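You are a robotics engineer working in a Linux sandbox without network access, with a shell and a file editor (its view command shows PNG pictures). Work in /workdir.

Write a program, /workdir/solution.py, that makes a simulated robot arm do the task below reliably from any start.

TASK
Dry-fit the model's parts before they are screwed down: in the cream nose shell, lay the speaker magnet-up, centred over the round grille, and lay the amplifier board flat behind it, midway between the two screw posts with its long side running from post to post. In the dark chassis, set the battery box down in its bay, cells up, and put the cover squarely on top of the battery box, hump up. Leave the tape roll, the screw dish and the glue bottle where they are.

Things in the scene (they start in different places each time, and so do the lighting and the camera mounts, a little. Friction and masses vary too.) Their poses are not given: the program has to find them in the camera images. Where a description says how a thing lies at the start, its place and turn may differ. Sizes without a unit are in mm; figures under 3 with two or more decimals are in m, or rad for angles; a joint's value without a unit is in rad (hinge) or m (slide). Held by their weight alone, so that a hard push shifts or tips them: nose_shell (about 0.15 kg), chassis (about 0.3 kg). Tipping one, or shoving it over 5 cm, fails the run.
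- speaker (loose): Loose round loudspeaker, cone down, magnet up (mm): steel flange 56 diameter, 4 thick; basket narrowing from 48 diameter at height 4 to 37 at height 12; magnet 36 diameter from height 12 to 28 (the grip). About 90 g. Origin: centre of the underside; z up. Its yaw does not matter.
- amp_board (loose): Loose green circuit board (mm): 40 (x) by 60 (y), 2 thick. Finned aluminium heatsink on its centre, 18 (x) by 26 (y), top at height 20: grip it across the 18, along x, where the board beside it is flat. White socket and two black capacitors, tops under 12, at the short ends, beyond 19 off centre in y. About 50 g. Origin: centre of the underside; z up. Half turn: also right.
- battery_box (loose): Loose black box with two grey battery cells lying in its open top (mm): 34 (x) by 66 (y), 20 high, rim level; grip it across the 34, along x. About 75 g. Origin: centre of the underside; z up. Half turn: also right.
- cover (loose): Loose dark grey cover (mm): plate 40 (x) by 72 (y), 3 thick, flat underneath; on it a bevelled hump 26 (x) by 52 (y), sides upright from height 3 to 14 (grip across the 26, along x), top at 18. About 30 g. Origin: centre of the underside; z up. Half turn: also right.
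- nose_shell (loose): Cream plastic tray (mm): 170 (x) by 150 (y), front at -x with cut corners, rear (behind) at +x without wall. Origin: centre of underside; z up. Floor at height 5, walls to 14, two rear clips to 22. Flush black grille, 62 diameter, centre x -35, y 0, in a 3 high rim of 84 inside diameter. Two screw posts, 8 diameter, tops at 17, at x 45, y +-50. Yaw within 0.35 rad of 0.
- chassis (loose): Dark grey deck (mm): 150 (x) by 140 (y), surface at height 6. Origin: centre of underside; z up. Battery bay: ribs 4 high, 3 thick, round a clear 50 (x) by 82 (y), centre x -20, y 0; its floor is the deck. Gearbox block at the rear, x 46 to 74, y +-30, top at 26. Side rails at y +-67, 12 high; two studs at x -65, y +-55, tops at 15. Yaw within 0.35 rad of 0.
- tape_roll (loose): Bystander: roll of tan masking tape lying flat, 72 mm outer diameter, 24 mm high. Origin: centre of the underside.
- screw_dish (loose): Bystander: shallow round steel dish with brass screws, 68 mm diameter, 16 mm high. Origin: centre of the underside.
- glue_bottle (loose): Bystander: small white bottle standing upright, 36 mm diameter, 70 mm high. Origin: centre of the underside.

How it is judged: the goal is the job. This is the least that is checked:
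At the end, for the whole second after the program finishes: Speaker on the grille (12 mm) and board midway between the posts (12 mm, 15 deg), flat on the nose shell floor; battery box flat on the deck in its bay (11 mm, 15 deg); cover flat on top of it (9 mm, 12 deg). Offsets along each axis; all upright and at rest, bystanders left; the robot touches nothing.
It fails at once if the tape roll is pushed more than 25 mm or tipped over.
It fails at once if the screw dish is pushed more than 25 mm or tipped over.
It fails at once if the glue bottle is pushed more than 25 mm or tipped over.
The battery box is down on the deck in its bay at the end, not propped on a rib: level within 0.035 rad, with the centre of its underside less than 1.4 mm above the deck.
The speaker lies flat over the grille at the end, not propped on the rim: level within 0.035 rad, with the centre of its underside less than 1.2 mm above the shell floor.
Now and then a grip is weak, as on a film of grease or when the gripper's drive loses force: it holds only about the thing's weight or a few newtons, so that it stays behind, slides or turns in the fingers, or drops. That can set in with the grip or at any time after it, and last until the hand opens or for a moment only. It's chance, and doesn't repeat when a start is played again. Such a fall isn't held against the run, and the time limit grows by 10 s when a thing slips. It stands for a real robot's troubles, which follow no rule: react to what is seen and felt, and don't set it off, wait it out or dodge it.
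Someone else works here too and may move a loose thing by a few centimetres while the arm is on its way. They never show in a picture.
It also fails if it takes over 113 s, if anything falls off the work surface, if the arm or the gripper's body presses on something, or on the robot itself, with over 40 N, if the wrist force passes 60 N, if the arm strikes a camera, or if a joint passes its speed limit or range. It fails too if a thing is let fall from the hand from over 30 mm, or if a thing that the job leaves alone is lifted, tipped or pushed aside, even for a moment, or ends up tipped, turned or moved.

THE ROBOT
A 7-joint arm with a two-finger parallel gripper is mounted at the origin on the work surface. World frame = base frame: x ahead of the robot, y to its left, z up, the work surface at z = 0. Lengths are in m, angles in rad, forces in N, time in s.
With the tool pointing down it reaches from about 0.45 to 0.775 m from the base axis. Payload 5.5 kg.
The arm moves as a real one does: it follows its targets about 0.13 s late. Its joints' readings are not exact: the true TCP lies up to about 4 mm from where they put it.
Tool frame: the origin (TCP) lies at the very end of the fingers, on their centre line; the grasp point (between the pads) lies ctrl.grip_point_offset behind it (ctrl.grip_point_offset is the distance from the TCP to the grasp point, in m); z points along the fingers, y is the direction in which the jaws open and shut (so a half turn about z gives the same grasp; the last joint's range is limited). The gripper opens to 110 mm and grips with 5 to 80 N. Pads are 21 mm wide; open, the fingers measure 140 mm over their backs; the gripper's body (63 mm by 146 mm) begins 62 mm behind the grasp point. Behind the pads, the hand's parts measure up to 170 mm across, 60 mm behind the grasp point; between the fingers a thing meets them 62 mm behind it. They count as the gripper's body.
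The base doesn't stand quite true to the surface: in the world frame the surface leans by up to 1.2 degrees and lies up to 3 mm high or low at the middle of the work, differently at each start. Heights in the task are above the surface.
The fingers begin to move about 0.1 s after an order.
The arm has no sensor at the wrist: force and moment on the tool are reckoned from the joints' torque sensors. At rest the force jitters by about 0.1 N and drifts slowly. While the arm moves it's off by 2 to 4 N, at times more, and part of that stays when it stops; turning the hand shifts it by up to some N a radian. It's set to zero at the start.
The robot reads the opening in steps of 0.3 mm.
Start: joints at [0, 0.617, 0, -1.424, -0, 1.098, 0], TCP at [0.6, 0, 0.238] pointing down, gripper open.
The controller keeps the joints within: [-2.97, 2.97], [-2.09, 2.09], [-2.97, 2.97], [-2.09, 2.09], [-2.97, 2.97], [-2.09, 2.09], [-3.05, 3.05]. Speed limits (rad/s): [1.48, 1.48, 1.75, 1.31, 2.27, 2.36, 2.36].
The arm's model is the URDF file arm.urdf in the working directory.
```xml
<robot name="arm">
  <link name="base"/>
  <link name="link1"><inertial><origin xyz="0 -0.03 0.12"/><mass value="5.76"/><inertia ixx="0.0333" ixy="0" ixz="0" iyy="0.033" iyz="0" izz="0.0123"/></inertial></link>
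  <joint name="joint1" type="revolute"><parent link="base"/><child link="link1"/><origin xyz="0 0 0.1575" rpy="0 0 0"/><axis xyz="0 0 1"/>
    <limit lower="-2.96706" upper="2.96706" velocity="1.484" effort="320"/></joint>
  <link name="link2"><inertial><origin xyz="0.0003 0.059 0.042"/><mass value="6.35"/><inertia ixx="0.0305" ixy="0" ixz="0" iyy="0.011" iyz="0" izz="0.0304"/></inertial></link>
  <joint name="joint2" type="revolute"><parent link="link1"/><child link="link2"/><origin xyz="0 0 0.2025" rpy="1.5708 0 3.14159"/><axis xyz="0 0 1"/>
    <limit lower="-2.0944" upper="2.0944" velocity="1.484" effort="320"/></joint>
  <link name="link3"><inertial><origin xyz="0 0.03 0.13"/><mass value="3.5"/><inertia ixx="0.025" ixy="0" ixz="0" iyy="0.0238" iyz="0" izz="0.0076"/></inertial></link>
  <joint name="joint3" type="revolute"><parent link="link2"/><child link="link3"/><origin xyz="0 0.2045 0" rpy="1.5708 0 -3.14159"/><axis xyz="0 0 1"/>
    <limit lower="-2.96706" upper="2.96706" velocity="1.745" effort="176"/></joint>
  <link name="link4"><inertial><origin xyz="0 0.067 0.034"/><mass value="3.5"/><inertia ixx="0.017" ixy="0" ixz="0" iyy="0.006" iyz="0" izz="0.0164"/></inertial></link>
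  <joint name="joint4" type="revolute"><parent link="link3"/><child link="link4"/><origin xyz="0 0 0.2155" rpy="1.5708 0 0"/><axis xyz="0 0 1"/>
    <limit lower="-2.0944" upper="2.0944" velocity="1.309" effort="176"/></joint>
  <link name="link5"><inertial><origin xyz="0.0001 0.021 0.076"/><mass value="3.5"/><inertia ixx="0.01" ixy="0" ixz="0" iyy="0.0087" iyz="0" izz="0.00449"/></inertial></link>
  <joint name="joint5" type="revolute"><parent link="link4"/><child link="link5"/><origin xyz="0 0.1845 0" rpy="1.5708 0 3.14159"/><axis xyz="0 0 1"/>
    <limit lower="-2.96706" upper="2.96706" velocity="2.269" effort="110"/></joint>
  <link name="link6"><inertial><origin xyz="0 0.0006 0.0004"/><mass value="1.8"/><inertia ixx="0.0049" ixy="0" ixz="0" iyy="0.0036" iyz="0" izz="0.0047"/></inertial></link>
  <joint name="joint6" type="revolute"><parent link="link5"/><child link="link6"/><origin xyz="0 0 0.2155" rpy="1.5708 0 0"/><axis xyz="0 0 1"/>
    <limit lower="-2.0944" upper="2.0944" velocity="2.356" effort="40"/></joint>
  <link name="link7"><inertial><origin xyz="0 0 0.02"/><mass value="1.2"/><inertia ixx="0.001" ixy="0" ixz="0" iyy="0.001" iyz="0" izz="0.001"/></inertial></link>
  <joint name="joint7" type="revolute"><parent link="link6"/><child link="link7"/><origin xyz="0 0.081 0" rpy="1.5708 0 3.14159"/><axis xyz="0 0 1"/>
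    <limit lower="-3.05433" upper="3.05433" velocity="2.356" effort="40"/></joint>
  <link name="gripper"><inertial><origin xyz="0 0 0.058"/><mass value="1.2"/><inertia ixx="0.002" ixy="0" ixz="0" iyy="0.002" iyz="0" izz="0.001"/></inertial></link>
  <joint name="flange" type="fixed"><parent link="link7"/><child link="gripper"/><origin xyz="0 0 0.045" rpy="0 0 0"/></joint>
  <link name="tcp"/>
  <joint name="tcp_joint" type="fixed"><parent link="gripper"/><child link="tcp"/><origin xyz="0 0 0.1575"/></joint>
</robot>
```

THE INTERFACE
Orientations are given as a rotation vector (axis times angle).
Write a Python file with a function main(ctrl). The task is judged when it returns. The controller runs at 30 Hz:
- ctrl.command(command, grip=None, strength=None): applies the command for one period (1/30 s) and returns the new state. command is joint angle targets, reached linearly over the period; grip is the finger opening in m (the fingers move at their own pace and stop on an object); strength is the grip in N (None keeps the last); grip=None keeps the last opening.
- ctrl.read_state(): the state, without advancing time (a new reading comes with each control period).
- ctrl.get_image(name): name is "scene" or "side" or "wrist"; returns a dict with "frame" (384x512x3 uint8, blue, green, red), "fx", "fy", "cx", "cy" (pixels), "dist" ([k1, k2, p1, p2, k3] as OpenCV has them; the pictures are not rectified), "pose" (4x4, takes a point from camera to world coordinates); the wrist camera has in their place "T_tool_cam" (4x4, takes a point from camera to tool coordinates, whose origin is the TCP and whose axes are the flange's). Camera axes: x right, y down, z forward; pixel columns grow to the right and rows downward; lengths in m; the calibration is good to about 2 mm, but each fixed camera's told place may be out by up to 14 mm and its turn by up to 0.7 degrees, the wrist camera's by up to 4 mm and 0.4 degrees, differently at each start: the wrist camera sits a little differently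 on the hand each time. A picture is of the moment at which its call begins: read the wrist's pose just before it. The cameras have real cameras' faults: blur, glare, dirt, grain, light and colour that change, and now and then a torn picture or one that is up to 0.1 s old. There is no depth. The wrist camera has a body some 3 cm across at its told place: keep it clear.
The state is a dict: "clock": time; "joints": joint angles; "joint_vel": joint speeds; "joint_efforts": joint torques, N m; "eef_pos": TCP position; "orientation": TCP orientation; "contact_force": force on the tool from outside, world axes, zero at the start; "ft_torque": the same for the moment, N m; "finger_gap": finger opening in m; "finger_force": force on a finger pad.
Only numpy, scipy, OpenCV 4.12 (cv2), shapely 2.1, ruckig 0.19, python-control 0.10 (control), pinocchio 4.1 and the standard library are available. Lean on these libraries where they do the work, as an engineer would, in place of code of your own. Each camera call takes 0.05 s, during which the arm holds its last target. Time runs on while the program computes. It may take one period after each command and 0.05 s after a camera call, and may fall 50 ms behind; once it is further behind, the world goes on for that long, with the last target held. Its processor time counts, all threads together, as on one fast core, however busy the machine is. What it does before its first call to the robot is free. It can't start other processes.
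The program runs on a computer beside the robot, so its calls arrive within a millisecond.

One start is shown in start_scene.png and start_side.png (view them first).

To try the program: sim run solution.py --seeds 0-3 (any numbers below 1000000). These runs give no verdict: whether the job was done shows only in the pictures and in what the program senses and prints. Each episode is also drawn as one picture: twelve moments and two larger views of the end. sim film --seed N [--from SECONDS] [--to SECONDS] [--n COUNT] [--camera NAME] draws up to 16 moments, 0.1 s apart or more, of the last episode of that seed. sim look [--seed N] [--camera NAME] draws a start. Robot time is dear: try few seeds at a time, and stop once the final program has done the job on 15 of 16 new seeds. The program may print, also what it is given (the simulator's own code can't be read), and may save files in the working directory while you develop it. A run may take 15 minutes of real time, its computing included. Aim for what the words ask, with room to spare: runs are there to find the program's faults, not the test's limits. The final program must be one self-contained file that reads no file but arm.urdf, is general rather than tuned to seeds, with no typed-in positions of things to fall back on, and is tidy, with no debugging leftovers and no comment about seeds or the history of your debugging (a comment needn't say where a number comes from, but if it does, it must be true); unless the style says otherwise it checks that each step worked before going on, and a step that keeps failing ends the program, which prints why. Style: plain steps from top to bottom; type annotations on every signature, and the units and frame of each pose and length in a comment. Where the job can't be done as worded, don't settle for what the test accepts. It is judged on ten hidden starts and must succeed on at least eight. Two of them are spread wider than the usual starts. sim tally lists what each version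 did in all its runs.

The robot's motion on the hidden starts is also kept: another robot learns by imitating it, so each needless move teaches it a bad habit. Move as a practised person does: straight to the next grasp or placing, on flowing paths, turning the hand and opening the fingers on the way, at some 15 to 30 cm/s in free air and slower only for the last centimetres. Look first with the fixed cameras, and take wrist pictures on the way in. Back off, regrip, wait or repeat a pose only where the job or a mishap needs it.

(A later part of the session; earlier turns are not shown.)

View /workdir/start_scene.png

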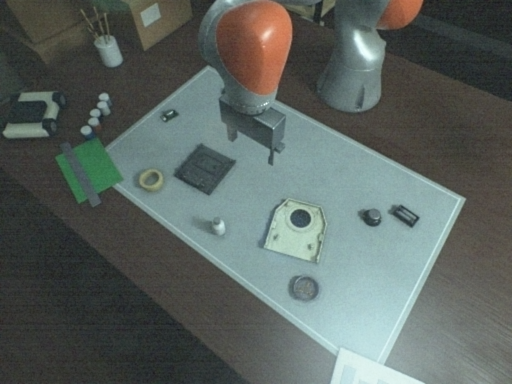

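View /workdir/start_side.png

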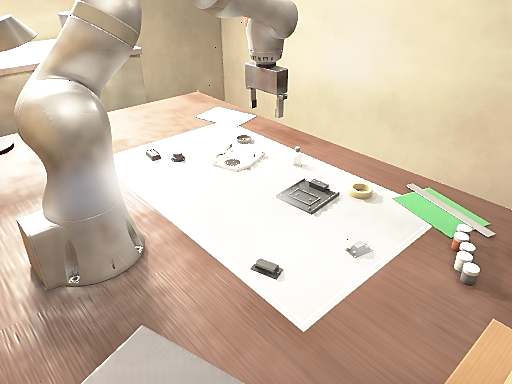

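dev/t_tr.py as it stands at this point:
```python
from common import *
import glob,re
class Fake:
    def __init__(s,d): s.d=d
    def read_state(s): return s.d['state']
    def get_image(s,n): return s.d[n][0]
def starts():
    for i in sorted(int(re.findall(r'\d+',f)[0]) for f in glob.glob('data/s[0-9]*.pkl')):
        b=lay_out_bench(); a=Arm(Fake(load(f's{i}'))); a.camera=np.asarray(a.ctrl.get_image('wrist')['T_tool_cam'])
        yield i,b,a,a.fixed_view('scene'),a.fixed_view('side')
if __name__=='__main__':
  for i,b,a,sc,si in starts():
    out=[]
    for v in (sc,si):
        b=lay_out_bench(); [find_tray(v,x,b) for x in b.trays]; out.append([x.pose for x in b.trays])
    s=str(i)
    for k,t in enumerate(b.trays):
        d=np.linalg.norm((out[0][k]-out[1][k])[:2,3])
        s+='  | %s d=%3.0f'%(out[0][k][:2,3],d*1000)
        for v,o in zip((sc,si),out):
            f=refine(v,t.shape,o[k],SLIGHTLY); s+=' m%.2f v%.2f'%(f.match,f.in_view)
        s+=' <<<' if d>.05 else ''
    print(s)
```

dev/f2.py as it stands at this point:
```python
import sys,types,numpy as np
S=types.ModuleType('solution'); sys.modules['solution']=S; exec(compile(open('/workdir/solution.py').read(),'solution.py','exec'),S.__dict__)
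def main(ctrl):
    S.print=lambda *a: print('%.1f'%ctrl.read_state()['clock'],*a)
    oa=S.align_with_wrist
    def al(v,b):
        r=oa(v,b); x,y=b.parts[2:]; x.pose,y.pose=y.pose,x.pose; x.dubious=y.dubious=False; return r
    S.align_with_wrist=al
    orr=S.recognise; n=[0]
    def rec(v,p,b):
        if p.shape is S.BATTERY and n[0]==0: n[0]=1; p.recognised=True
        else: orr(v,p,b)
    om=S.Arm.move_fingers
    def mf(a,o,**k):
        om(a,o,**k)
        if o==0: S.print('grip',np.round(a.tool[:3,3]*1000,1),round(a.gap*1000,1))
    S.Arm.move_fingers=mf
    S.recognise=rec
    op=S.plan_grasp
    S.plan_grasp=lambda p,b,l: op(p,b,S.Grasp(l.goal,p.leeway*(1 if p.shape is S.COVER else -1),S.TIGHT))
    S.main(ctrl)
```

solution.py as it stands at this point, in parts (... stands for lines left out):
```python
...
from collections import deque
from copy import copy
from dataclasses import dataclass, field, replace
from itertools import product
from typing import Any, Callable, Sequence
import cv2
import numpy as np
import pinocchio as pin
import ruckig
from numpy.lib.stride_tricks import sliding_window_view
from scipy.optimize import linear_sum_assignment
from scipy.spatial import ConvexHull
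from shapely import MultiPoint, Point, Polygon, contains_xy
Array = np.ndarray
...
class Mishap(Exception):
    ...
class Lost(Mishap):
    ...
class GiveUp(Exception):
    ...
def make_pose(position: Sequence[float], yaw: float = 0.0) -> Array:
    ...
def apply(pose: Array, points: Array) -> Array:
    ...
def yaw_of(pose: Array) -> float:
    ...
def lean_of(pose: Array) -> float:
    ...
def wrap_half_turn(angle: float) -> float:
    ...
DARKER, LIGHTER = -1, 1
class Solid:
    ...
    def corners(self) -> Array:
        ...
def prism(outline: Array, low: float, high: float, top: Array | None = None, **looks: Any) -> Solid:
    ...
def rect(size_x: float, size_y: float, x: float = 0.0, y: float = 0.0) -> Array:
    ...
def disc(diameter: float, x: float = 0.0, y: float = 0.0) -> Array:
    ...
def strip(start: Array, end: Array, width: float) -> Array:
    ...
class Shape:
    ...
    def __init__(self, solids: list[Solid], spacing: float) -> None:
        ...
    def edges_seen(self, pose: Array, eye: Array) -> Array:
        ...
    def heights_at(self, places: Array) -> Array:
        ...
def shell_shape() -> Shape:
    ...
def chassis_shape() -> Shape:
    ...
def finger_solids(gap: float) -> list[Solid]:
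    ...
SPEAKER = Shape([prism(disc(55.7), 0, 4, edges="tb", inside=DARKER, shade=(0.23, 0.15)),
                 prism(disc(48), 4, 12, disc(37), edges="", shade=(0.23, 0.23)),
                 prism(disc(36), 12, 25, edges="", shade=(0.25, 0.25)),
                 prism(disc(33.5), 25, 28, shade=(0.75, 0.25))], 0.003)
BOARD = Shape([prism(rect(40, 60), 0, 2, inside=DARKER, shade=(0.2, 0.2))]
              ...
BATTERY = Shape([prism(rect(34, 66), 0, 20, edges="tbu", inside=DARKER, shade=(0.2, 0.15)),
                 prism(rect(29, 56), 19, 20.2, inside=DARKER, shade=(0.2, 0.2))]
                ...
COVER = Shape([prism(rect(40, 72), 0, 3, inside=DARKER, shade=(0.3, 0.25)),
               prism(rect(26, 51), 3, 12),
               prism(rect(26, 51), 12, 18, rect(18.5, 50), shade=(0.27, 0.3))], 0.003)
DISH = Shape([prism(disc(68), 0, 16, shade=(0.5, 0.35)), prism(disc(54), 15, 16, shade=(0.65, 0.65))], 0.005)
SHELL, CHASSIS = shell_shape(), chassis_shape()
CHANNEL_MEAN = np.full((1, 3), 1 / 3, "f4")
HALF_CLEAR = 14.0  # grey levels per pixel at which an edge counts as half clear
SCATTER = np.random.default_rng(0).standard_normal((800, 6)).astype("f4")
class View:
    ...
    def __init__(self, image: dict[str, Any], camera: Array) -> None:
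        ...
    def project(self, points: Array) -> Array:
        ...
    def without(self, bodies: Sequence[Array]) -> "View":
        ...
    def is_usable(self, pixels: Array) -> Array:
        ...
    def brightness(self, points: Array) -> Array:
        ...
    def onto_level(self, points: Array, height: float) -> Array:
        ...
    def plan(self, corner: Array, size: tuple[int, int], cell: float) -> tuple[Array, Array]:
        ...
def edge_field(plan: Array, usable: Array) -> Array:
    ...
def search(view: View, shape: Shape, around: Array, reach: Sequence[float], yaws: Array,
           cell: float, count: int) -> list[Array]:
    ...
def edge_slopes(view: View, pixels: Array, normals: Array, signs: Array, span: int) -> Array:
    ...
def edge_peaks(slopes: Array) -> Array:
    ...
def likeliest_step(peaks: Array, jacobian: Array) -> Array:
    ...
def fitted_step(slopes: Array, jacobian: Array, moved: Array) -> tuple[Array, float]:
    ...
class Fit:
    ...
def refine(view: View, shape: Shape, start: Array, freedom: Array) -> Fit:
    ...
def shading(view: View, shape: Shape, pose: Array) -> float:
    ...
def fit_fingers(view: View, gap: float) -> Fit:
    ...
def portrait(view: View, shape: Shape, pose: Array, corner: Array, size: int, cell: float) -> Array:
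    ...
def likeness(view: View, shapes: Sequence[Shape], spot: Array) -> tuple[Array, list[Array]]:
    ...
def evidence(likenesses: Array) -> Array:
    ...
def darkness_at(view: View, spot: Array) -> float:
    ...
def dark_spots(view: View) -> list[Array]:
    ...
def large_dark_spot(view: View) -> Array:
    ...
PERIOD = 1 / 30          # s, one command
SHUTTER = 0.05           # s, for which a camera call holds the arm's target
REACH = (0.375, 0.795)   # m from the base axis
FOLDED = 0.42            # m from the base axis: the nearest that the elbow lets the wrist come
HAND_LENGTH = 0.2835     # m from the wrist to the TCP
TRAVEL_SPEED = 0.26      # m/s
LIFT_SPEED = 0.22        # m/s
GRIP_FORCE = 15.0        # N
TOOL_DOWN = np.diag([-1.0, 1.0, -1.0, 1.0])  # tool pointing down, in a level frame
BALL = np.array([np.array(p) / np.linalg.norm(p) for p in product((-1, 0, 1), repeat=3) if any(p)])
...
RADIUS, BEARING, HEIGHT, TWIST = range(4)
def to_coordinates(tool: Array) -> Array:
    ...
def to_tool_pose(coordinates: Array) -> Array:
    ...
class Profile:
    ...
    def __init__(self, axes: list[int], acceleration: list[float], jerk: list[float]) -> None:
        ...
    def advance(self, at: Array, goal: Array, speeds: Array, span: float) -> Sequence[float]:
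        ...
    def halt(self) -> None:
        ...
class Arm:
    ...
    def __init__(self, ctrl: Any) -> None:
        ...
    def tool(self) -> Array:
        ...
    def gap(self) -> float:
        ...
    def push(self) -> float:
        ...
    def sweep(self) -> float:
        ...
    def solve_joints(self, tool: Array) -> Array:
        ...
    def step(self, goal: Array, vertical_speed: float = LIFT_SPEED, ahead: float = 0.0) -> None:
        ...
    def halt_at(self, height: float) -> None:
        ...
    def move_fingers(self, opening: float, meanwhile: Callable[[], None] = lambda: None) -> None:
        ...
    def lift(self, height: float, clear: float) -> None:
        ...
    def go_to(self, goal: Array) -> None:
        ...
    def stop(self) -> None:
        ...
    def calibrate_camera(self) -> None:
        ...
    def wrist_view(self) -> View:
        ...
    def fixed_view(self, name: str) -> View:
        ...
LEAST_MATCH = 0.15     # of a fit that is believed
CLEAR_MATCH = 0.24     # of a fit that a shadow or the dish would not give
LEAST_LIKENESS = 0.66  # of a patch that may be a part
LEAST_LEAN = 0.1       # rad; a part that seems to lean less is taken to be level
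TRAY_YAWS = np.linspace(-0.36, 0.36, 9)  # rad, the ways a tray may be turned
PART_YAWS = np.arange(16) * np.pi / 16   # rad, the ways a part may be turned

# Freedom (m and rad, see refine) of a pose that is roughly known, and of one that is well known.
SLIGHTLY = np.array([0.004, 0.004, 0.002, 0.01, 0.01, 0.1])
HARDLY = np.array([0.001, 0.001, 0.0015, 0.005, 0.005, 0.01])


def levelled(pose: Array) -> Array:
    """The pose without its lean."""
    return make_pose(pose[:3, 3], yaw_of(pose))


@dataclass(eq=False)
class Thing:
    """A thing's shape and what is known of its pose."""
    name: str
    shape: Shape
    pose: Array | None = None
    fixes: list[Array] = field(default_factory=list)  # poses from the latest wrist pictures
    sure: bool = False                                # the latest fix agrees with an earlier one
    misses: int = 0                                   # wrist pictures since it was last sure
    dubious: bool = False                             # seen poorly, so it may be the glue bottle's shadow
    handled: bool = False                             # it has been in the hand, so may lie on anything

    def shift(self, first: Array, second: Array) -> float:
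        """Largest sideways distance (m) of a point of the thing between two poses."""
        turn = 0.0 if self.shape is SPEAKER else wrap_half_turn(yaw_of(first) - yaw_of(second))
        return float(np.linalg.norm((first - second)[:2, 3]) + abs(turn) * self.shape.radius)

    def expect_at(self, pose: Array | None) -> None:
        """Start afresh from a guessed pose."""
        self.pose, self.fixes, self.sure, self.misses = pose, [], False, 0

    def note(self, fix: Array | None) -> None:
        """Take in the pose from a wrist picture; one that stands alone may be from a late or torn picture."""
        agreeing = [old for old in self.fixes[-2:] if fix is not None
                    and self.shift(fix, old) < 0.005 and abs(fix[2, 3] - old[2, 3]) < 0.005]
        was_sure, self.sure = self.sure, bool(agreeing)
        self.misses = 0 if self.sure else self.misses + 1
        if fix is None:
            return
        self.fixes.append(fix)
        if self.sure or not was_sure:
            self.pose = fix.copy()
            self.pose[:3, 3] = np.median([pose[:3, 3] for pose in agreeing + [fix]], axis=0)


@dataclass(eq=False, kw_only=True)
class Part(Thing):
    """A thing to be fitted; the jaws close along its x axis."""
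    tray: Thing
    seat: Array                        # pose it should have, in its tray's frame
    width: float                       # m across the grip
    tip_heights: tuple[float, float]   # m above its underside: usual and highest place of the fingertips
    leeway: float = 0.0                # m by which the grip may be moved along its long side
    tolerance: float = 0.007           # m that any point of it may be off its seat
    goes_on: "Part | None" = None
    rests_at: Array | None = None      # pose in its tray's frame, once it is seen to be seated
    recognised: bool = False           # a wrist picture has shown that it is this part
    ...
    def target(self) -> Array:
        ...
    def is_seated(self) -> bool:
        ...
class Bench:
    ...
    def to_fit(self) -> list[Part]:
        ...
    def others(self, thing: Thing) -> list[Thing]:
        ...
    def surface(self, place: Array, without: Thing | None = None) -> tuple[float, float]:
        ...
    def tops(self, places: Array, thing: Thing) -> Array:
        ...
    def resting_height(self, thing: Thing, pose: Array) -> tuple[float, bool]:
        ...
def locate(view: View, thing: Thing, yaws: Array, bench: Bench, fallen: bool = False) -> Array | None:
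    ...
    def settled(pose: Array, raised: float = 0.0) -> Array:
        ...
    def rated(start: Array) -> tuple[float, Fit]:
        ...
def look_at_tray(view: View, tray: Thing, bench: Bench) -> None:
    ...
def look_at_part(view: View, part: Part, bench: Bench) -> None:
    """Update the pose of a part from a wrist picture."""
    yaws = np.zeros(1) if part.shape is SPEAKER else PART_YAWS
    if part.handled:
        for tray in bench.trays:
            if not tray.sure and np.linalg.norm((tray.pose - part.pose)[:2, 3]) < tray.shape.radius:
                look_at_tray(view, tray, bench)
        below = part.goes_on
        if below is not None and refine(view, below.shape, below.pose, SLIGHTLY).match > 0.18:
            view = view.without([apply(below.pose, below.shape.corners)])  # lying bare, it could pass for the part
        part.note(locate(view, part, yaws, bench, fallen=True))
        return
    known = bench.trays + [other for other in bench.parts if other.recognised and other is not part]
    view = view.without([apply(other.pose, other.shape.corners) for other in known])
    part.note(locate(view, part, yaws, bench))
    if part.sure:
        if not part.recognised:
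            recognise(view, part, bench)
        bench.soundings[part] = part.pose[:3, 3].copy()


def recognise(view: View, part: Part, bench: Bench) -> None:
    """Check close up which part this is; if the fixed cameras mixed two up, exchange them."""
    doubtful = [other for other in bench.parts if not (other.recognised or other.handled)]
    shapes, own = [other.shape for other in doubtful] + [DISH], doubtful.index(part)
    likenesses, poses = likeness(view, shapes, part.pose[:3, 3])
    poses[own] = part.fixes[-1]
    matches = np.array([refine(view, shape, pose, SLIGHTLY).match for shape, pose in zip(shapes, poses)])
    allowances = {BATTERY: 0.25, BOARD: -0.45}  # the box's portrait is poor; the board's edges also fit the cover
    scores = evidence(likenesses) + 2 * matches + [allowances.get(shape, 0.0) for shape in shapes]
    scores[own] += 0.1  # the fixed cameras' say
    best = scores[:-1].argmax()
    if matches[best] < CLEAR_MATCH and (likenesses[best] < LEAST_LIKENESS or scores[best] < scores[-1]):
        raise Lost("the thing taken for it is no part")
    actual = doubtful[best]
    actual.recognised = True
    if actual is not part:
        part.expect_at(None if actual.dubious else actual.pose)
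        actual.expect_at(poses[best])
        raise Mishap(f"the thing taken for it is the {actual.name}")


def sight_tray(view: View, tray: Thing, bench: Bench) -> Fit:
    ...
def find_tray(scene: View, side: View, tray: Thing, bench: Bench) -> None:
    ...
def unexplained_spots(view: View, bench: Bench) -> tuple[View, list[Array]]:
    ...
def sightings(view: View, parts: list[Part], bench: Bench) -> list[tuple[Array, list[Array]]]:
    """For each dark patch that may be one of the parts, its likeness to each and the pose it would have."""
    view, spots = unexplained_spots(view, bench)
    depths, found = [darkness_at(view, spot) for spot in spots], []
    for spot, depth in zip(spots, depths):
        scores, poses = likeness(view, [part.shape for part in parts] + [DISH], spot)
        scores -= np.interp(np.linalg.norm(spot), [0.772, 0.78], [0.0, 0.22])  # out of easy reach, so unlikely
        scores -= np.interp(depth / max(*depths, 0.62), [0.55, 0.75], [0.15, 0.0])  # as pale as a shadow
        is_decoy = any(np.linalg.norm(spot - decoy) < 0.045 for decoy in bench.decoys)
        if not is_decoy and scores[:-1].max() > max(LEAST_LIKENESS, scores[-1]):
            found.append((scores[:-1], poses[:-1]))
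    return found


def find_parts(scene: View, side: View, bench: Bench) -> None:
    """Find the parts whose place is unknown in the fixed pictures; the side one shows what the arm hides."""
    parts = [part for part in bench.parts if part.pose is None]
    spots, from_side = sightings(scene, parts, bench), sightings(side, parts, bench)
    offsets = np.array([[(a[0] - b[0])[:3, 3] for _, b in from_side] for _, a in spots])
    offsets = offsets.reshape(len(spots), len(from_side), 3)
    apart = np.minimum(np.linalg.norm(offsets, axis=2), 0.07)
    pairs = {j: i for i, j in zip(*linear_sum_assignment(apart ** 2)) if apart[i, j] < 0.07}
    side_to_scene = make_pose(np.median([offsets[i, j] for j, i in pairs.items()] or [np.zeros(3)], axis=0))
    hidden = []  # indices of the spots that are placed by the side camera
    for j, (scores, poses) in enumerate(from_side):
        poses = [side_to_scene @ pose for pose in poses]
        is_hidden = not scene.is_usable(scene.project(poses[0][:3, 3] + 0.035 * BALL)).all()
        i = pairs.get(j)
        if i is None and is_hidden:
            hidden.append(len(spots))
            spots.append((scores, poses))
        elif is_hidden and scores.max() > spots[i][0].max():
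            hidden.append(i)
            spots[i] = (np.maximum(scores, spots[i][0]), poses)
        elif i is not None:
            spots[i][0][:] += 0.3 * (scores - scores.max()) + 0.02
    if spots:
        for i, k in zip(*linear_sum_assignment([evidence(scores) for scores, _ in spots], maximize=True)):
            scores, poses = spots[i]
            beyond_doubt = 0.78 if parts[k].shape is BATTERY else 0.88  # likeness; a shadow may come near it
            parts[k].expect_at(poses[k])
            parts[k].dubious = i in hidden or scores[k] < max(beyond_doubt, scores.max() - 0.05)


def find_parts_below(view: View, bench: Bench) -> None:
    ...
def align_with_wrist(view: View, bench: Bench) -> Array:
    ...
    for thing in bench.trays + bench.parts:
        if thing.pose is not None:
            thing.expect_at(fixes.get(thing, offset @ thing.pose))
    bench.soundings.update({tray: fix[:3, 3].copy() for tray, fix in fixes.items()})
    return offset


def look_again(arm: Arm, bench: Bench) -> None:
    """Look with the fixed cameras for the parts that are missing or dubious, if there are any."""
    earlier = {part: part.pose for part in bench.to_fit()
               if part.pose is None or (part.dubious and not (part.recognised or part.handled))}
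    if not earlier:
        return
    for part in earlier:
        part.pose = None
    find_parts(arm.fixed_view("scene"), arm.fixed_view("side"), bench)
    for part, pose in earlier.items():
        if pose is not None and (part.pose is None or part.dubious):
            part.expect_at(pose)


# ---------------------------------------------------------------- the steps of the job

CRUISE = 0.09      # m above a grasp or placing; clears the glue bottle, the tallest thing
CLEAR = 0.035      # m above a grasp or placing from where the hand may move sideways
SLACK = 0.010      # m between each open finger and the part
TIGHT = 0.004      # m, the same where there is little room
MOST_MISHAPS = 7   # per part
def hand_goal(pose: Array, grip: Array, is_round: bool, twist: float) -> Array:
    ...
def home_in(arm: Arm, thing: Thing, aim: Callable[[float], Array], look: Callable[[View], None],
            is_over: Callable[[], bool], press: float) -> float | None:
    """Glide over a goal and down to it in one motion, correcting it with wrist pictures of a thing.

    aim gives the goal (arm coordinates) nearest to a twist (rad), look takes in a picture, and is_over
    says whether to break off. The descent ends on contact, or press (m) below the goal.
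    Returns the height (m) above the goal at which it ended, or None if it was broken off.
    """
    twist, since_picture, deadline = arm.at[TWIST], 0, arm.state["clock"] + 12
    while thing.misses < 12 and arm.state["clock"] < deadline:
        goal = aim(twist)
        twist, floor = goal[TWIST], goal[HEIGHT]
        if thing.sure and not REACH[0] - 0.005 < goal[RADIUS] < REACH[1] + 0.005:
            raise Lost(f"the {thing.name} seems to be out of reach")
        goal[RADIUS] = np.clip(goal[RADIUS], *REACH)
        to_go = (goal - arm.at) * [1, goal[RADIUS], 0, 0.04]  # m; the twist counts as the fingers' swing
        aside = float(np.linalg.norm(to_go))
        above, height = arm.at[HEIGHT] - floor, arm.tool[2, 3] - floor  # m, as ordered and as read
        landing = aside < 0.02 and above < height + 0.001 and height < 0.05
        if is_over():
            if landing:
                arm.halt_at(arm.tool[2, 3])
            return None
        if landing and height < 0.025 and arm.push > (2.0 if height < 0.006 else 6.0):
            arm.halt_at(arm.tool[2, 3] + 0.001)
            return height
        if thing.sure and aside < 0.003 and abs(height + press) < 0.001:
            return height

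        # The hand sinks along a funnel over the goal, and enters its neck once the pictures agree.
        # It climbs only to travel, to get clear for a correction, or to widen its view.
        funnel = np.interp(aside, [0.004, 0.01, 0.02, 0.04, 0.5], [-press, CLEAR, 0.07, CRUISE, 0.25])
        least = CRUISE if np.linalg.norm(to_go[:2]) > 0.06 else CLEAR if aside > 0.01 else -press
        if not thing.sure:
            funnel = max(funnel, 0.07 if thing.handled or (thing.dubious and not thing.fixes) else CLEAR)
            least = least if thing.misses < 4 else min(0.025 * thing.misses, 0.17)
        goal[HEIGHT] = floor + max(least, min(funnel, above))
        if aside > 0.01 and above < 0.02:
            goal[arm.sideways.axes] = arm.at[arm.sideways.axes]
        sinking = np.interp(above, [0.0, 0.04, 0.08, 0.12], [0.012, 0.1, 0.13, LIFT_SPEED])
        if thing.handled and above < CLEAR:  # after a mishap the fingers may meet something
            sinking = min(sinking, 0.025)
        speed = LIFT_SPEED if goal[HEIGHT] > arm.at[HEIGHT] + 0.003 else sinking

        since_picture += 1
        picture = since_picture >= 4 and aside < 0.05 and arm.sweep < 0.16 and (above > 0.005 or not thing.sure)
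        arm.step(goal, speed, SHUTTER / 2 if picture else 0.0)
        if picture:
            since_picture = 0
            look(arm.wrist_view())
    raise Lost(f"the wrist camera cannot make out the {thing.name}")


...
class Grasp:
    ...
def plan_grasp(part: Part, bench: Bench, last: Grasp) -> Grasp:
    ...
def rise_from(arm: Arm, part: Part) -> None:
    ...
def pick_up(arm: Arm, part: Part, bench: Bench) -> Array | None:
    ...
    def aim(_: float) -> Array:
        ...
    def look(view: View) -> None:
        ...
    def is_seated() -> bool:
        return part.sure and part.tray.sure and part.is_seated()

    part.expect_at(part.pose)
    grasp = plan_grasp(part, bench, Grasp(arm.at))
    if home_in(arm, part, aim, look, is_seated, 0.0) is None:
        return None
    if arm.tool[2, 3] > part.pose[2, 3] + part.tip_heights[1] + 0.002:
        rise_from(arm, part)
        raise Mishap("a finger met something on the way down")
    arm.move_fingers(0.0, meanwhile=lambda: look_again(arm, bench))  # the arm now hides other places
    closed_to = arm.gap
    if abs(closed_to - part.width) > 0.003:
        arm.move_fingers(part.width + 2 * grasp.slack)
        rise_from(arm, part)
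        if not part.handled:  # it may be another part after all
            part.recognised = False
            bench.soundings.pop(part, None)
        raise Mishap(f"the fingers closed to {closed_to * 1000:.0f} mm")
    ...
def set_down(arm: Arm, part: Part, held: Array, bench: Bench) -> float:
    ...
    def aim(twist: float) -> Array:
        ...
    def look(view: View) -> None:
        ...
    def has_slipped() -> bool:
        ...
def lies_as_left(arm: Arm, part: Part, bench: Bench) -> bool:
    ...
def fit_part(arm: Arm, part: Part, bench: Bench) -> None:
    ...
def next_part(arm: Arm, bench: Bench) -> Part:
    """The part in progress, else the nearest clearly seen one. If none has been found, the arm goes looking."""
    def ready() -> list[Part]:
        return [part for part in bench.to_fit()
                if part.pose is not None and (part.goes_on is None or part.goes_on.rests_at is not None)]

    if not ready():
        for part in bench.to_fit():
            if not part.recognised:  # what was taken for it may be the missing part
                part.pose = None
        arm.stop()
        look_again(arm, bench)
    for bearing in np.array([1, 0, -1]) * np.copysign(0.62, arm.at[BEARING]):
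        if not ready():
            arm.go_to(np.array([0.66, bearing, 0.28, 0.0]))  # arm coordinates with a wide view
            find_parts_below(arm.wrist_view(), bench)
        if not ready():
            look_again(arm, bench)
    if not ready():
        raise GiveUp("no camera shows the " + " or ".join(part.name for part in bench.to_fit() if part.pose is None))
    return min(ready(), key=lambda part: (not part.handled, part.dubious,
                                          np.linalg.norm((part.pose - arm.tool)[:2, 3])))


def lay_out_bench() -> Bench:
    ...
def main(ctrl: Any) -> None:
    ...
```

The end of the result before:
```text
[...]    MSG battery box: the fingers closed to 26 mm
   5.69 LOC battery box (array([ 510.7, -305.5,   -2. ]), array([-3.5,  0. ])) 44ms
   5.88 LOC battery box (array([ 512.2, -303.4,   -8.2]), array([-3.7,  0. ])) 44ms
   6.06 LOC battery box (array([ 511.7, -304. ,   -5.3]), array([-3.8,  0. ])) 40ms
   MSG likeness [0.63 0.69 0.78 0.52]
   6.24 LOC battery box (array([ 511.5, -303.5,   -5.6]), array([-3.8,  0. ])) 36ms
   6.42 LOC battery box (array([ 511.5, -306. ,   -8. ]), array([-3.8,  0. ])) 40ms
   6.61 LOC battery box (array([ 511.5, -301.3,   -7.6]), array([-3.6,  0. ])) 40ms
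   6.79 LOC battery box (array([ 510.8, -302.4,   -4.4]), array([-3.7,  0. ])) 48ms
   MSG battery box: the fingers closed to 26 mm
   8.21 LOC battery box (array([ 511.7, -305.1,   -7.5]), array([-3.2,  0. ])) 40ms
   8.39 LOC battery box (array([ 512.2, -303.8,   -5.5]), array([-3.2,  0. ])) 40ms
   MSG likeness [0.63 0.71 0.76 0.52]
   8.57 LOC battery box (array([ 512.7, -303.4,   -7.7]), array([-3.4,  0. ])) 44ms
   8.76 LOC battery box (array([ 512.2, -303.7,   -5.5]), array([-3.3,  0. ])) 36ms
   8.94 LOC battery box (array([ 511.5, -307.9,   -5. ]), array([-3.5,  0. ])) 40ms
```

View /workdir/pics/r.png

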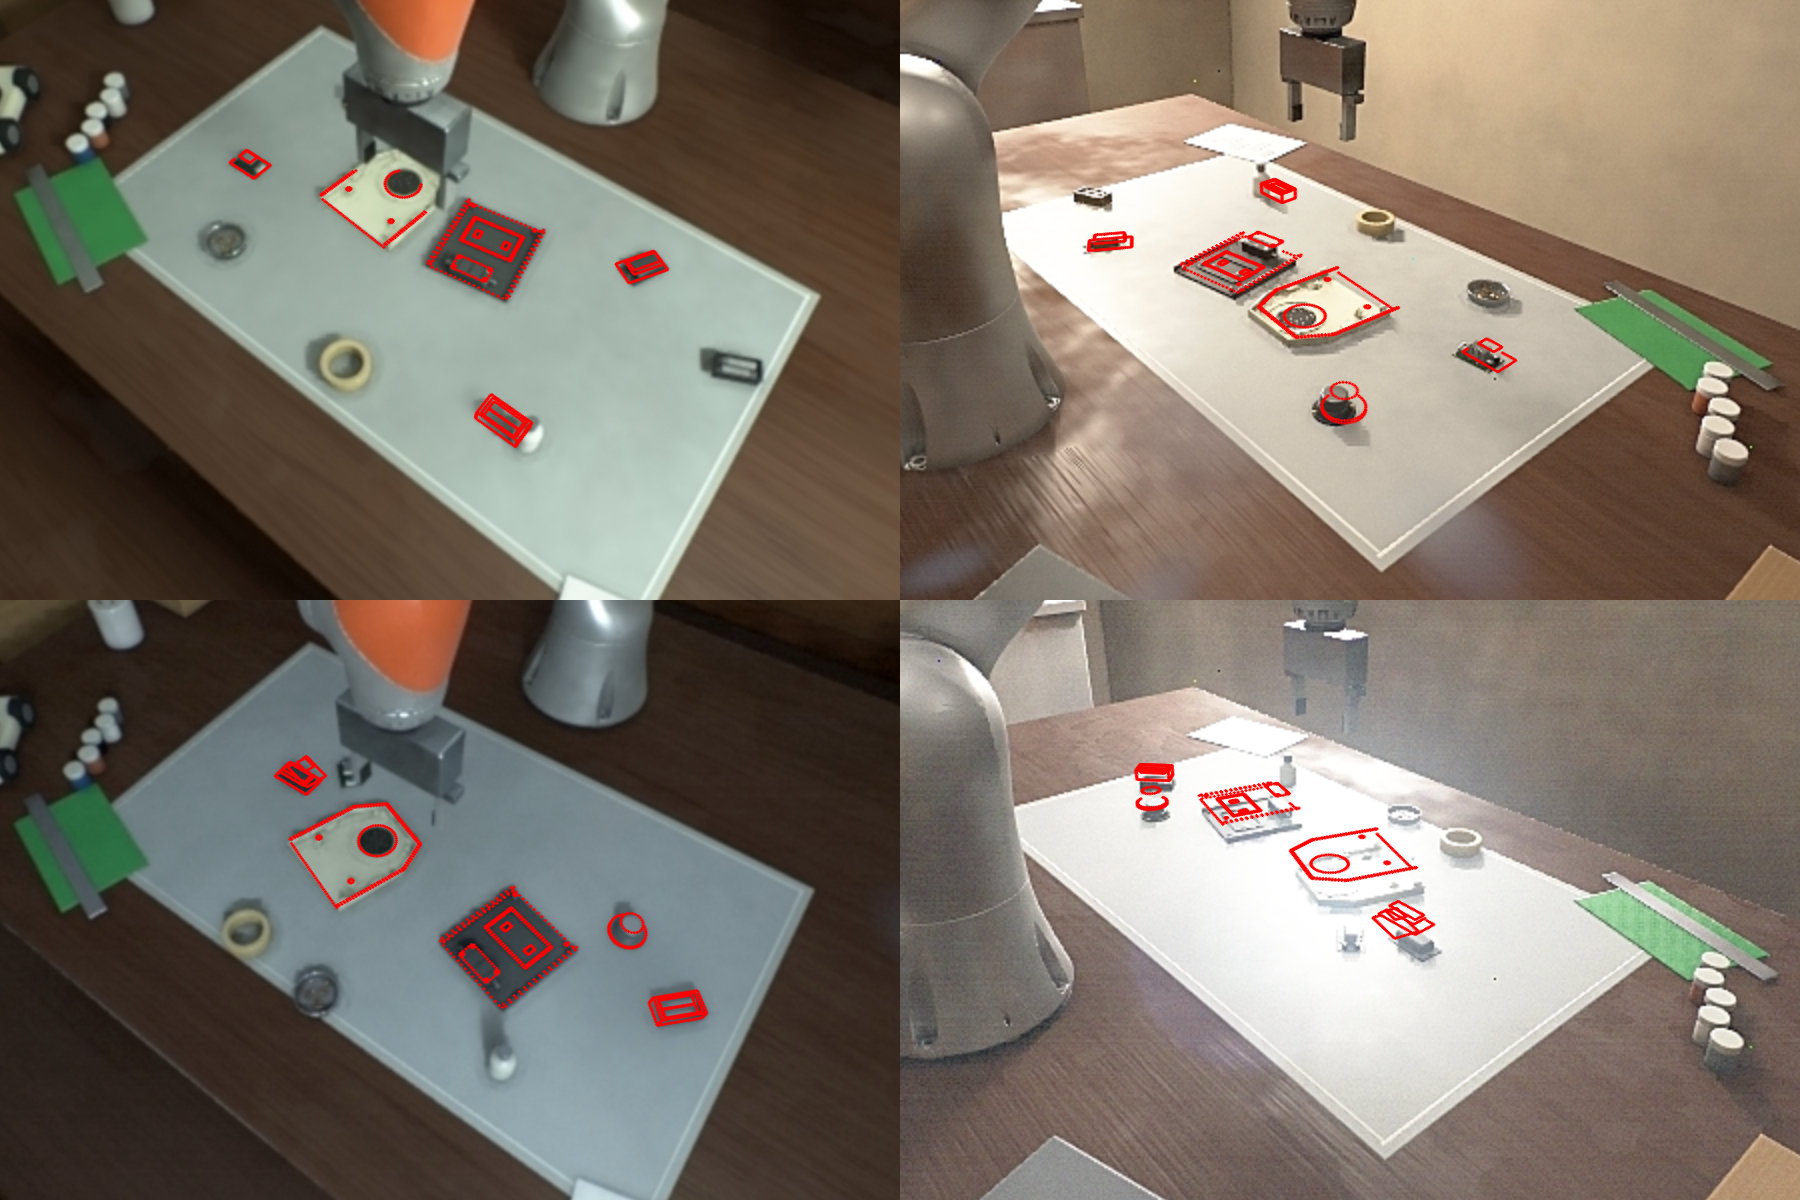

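```bash
cd /workdir; export OMP_NUM_THREADS=1 OPENBLAS_NUM_THREADS=1; cat > dev/t_sp.py <<'E'
from t_tr import *
R=[]
for i,b,a,sc,si in starts():
    [find_tray(sc,si,x,b) for x in b.trays]
    v,spots=unexplained_spots(sc,b); D=[darkness_at(v,s) for s in spots]; fr=a.ctrl.get_image('scene')['frame']
    for s,d in zip(spots,D):
        r,p=likeness(v,[x.shape for x in b.parts]+[DISH],s)
        if r[:4].max()<max(.6,r[4]): continue
        k=r[:4].argmax(); m=refine(v,b.parts[k].shape,p[k],SLIGHTLY).match
        g=cv2.resize(cv2.getRectSubPix(fr,(48,48),tuple(map(float,sc.project(s)))),(120,120),interpolation=cv2.INTER_CUBIC)
        R.append((d/max(*D,.62),d,r,m,i,g,np.linalg.norm(s)))
def tile(x):
    g=np.vstack([x[5],np.zeros((30,120,3),'u1')]); cv2.putText(g,'%d q%.2f d%.2f'%(x[4],x[0],x[1]),(0,132),0,.38,(255,255,255)); cv2.putText(g,'r%.2f m%.2f R%.2f'%(x[2][:4].max(),x[3],x[6]),(0,146),0,.38,(255,255,255)); return g
R.sort(key=lambda x:x[0]); A=[tile(x) for x in R[:64]]
B=[tile(x) for x in sorted(R[64:],key=lambda x:x[2][:4].max())[:32]]
print(len(R)); grid(A+B,16)
E
python3 dev/t_sp.py
```

View /workdir/pics/r.png

```text
354
```

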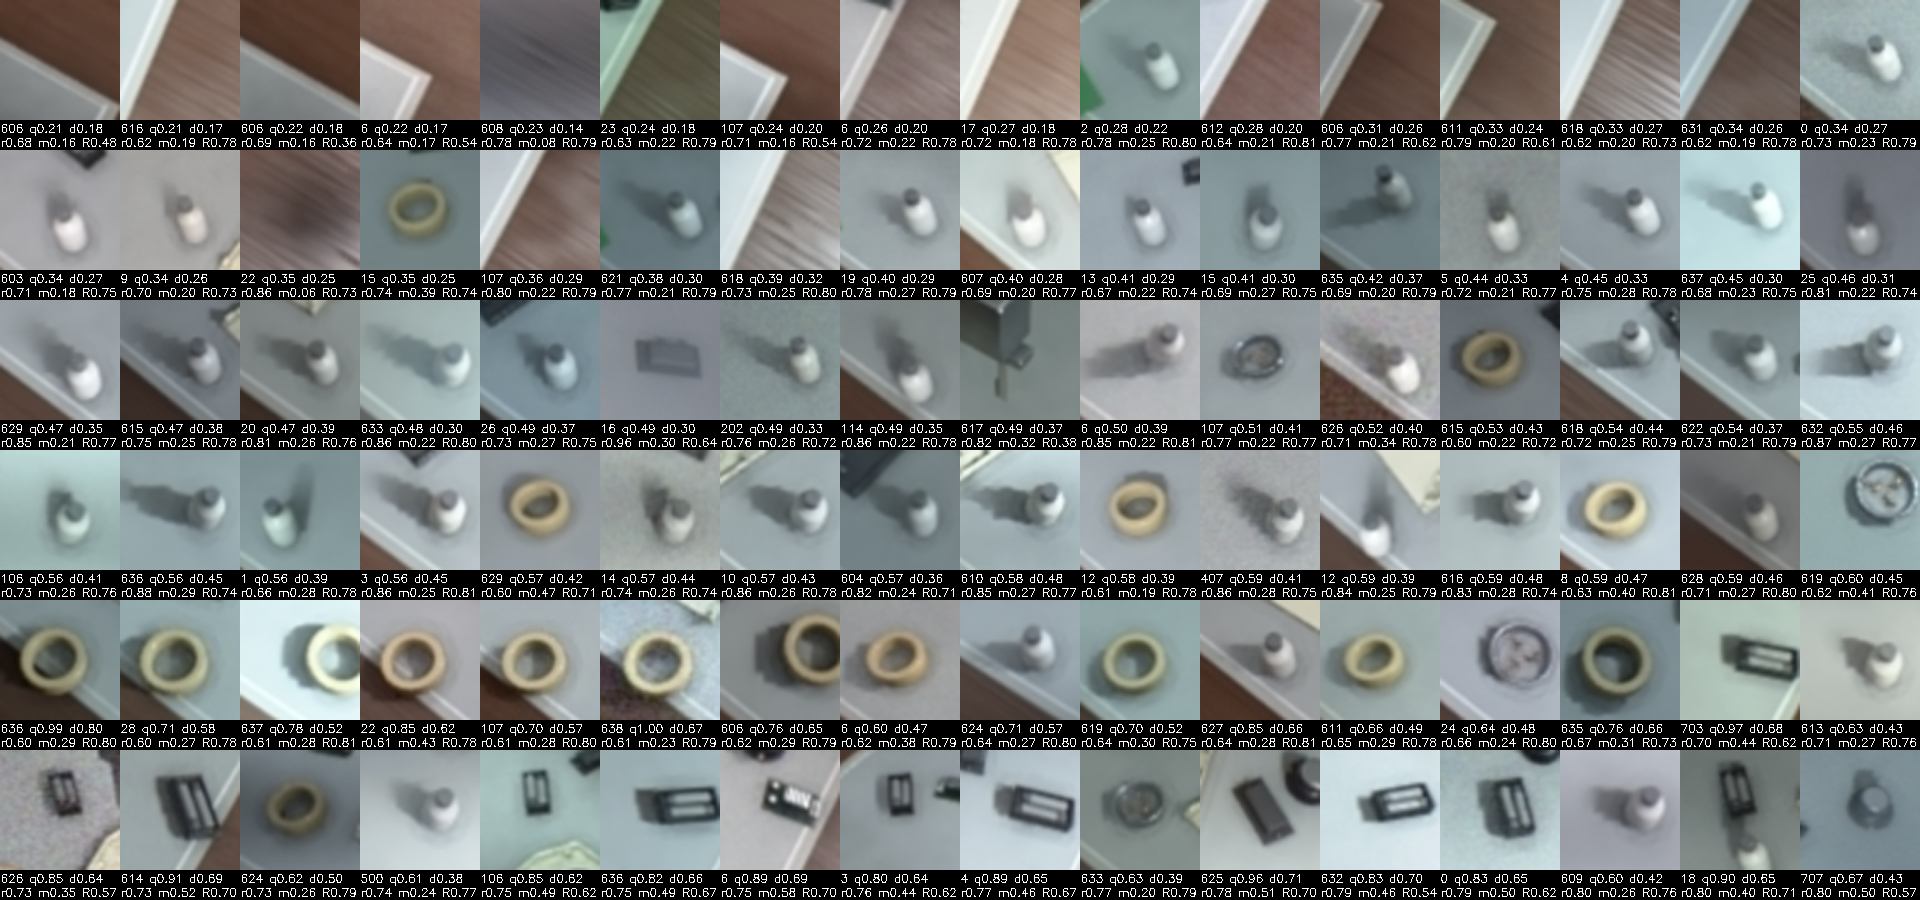

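```bash
cd /workdir; export OMP_NUM_THREADS=1 OPENBLAS_NUM_THREADS=1; cat > dev/t_all.py <<'E'
from t_tr import *
out={}; T=[]
for i,b,a,sc,si in starts():
    t=time.process_time(); [find_tray(sc,si,x,b) for x in b.trays]; find_parts(sc,si,b); T.append(time.process_time()-t)
    out[i]=[(None if p.pose is None else p.pose[:2,3],bool(p.dubious)) for p in b.parts]
pickle.dump(out,open(sys.argv[1],'wb')); print(np.mean(T),max(T),'dubious',sum(d for o in out.values() for _,d in o),'missing',[(i,k) for i,o in out.items() for k,(p,_) in enumerate(o) if p is None])
if len(sys.argv)>2:
    old=pickle.load(open(sys.argv[2],'rb'))
    for i in old:
        for k,((p,d),(q,e)) in enumerate(zip(old[i],out[i])):
            if (p is None)!=(q is None) or (p is not None and np.linalg.norm(p-q)>.015): print(i,k,p,d,'->',q,e)
E
python3 dev/t_all.py /tmp/a0.pk
cat > /tmp/e.py <<'E'
exec(open('dev/ed.py').read())
rep('''  # as pale as a shadow
''','''  # as pale as a shadow
        best = scores[:-1].argmax()
        sharpness = refine(view, parts[best].shape, poses[best], SLIGHTLY).match
        scores -= np.interp(sharpness, [0.27, 0.35], [0.13, 0.0])  # as soft-edged as a shadow
''')
between('''    apart = np.minimum(np.linalg.norm(offsets''','''    hidden = []''','''    offset = np.zeros(3)  # m, world: from where the side camera puts things to where the scene camera does
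    for limit in (0.1, 0.06):  # m between two sightings of one thing, before and after that correction
        apart = np.minimum(np.linalg.norm(offsets - offset, axis=2), limit)
        pairs = {j: i for i, j in zip(*linear_sum_assignment(apart ** 2)) if apart[i, j] < limit}
        offset = np.median([offsets[i, j] for j, i in pairs.items()] or [offset], axis=0)
''')
rep('poses = [side_to_scene @ pose for pose in poses]','poses = [make_pose(offset) @ pose for pose in poses]')
rep('''def levelled(''','''def coincide(first: Array | None, second: Array) -> bool:
    """Whether two poses are too close together to be those of two parts lying side by side."""
    return first is not None and np.linalg.norm((first - second)[:2, 3]) < 0.035


def levelled(''')
rep('''    part.note(locate(view, part, yaws, bench))
    if part.sure:''','''    fix = locate(view, part, yaws, bench)
    part.note(None if any(coincide(fix, other.pose) for other in known) else fix)
    if part.sure:''')
rep('part.expect_at(None if actual.dubious else actual.pose)','part.expect_at(None if actual.dubious or coincide(actual.pose, part.pose) else actual.pose)')
between('''        if not part.handled:  # it may be another''','''        raise Mishap(f"the fingers closed''','''        if not part.handled:  # the parts may have been mixed up after all
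            bench.soundings.pop(part, None)
            for other in bench.parts:
                other.recognised = other.handled
''')
save()
E
python3 /tmp/e.py; python3 dev/t_all.py /tmp/a1.pk /tmp/a0.pk; grep -n "recognised" solution.py
```

```text
0.26398092498734166 0.3642086099999986 dubious 79 missing [(11, 2), (603, 1)]
0.3348214549620254 0.41889967000000006 dubious 78 missing [(11, 2), (601, 1), (603, 1)]
407 2 [ 0.34 -0.28] True -> [ 0.35 -0.26] True
601 1 [ 0.34 -0.28] True -> None False
703 2 [0.69 0.25] True -> [0.42 0.46] True
707 1 [ 0.49 -0.27] True -> [0.71 0.25] True
772:    recognised: bool = False           # a wrist picture has shown that it is this part
898:    known = bench.trays + [other for other in bench.parts if other.recognised and other is not part]
903:        if not part.recognised:
910:    doubtful = [other for other in bench.parts if not (other.recognised or other.handled)]
922:    actual.recognised = True
1036:               if part.pose is None or (part.dubious and not (part.recognised or part.handled))}
1192:                other.recognised = other.handled
1276:            if not part.recognised:  # what was taken for it may be the missing part
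1326:                    if not part.recognised:
1328:                    part.pose, part.recognised = None, False
```

```bash
cd /workdir; export OMP_NUM_THREADS=1 OPENBLAS_NUM_THREADS=1; cat > /tmp/e.py <<'E'
exec(open('dev/ed.py').read())
rep('other.recognised = other.handled','other.recognised &= other.handled')
rep('''    dubious: bool = False                             # seen poorly, so it may be the glue bottle's shadow''','''    suspicion: float = 0.0                            # above 0 if seen so poorly that it may be something else''')
rep('None if actual.dubious or','None if actual.suspicion > 0 or')
rep('''            parts[k].dubious = i in hidden or scores[k] < max(beyond_doubt, scores.max() - 0.05)
''','''            shortfall = max(beyond_doubt, scores.max() - 0.05) - scores[k]
            parts[k].suspicion = max(shortfall, 0.03 if i in hidden else 0.0)
''')
between('def look_again(','# -------','''def look_again(arm: Arm, bench: Bench) -> None:
    """Look with the fixed cameras for the parts that are missing or suspect, and keep the better sightings."""
    earlier = {part: (part.pose, part.suspicion) for part in bench.to_fit()
               if part.pose is None or (part.suspicion > 0 and not (part.recognised or part.handled))}
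    if not earlier:
        return
    for part in earlier:
        part.pose = None
    find_parts(arm.fixed_view("scene"), arm.fixed_view("side"), bench)
    for part, (pose, suspicion) in earlier.items():
        if pose is not None and (part.pose is None or part.suspicion > suspicion):
            part.expect_at(pose)
            part.suspicion = suspicion


''')
rep('(thing.dubious and not thing.fixes)','(thing.suspicion > 0 and not thing.fixes)')
rep('(not part.handled, part.dubious,','(not part.handled, part.suspicion,')
save()
E
python3 /tmp/e.py; grep -n "dubious" solution.py; awk 'length>120' solution.py; sed -i 's/\.dubious/.suspicion/g' dev/t_all.py dev/t_v.py dev/t_cr.py; sed -i 's/x.dubious=y.dubious=False/x.suspicion=y.suspicion=0/' dev/f2.py; python3 dev/t_all.py /tmp/a2.pk /tmp/a1.pk
cat > dev/t_cr2.py <<'E'
from t_tr import *
ims=[]
for i,b,a,sc,si in starts():
    [find_tray(sc,si,x,b) for x in b.trays]; find_parts(sc,si,b)
    off=np.mean([(sight_tray(si,t,lay_out_bench()).pose-t.pose)[:3,3] for t in b.trays[1:]],axis=0)
    if np.linalg.norm(off)>.1: off*=0
    for x in b.parts:
        if x.pose is None or x.suspicion<=0: continue
        hid=not sc.is_usable(sc.project(x.pose[:3,3]+.02*BALL)).all()
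        v,n,o=(si,'side',off) if hid else (sc,'scene',0)
        g=cv2.resize(cv2.getRectSubPix(a.ctrl.get_image(n)['frame'],(56,56),tuple(map(float,v.project(x.pose[:3,3]+o+[0,0,.01])))),(130,130),interpolation=cv2.INTER_CUBIC)
        g=np.vstack([g,np.zeros((18,130,3),'u1')]); cv2.putText(g,'%d %s %.2f'%(i,x.name[:4],x.suspicion),(0,143),0,.45,(255,255,255)); ims.append((x.name,g))
grid([g for _,g in sorted(ims,key=lambda x:x[0])],14)
E
python3 dev/t_cr2.py
```

View /workdir/pics/r.png

```text
0.3141222899113925 0.40264009000000023 dubious 78 missing [(11, 2), (601, 1), (603, 1)]
```

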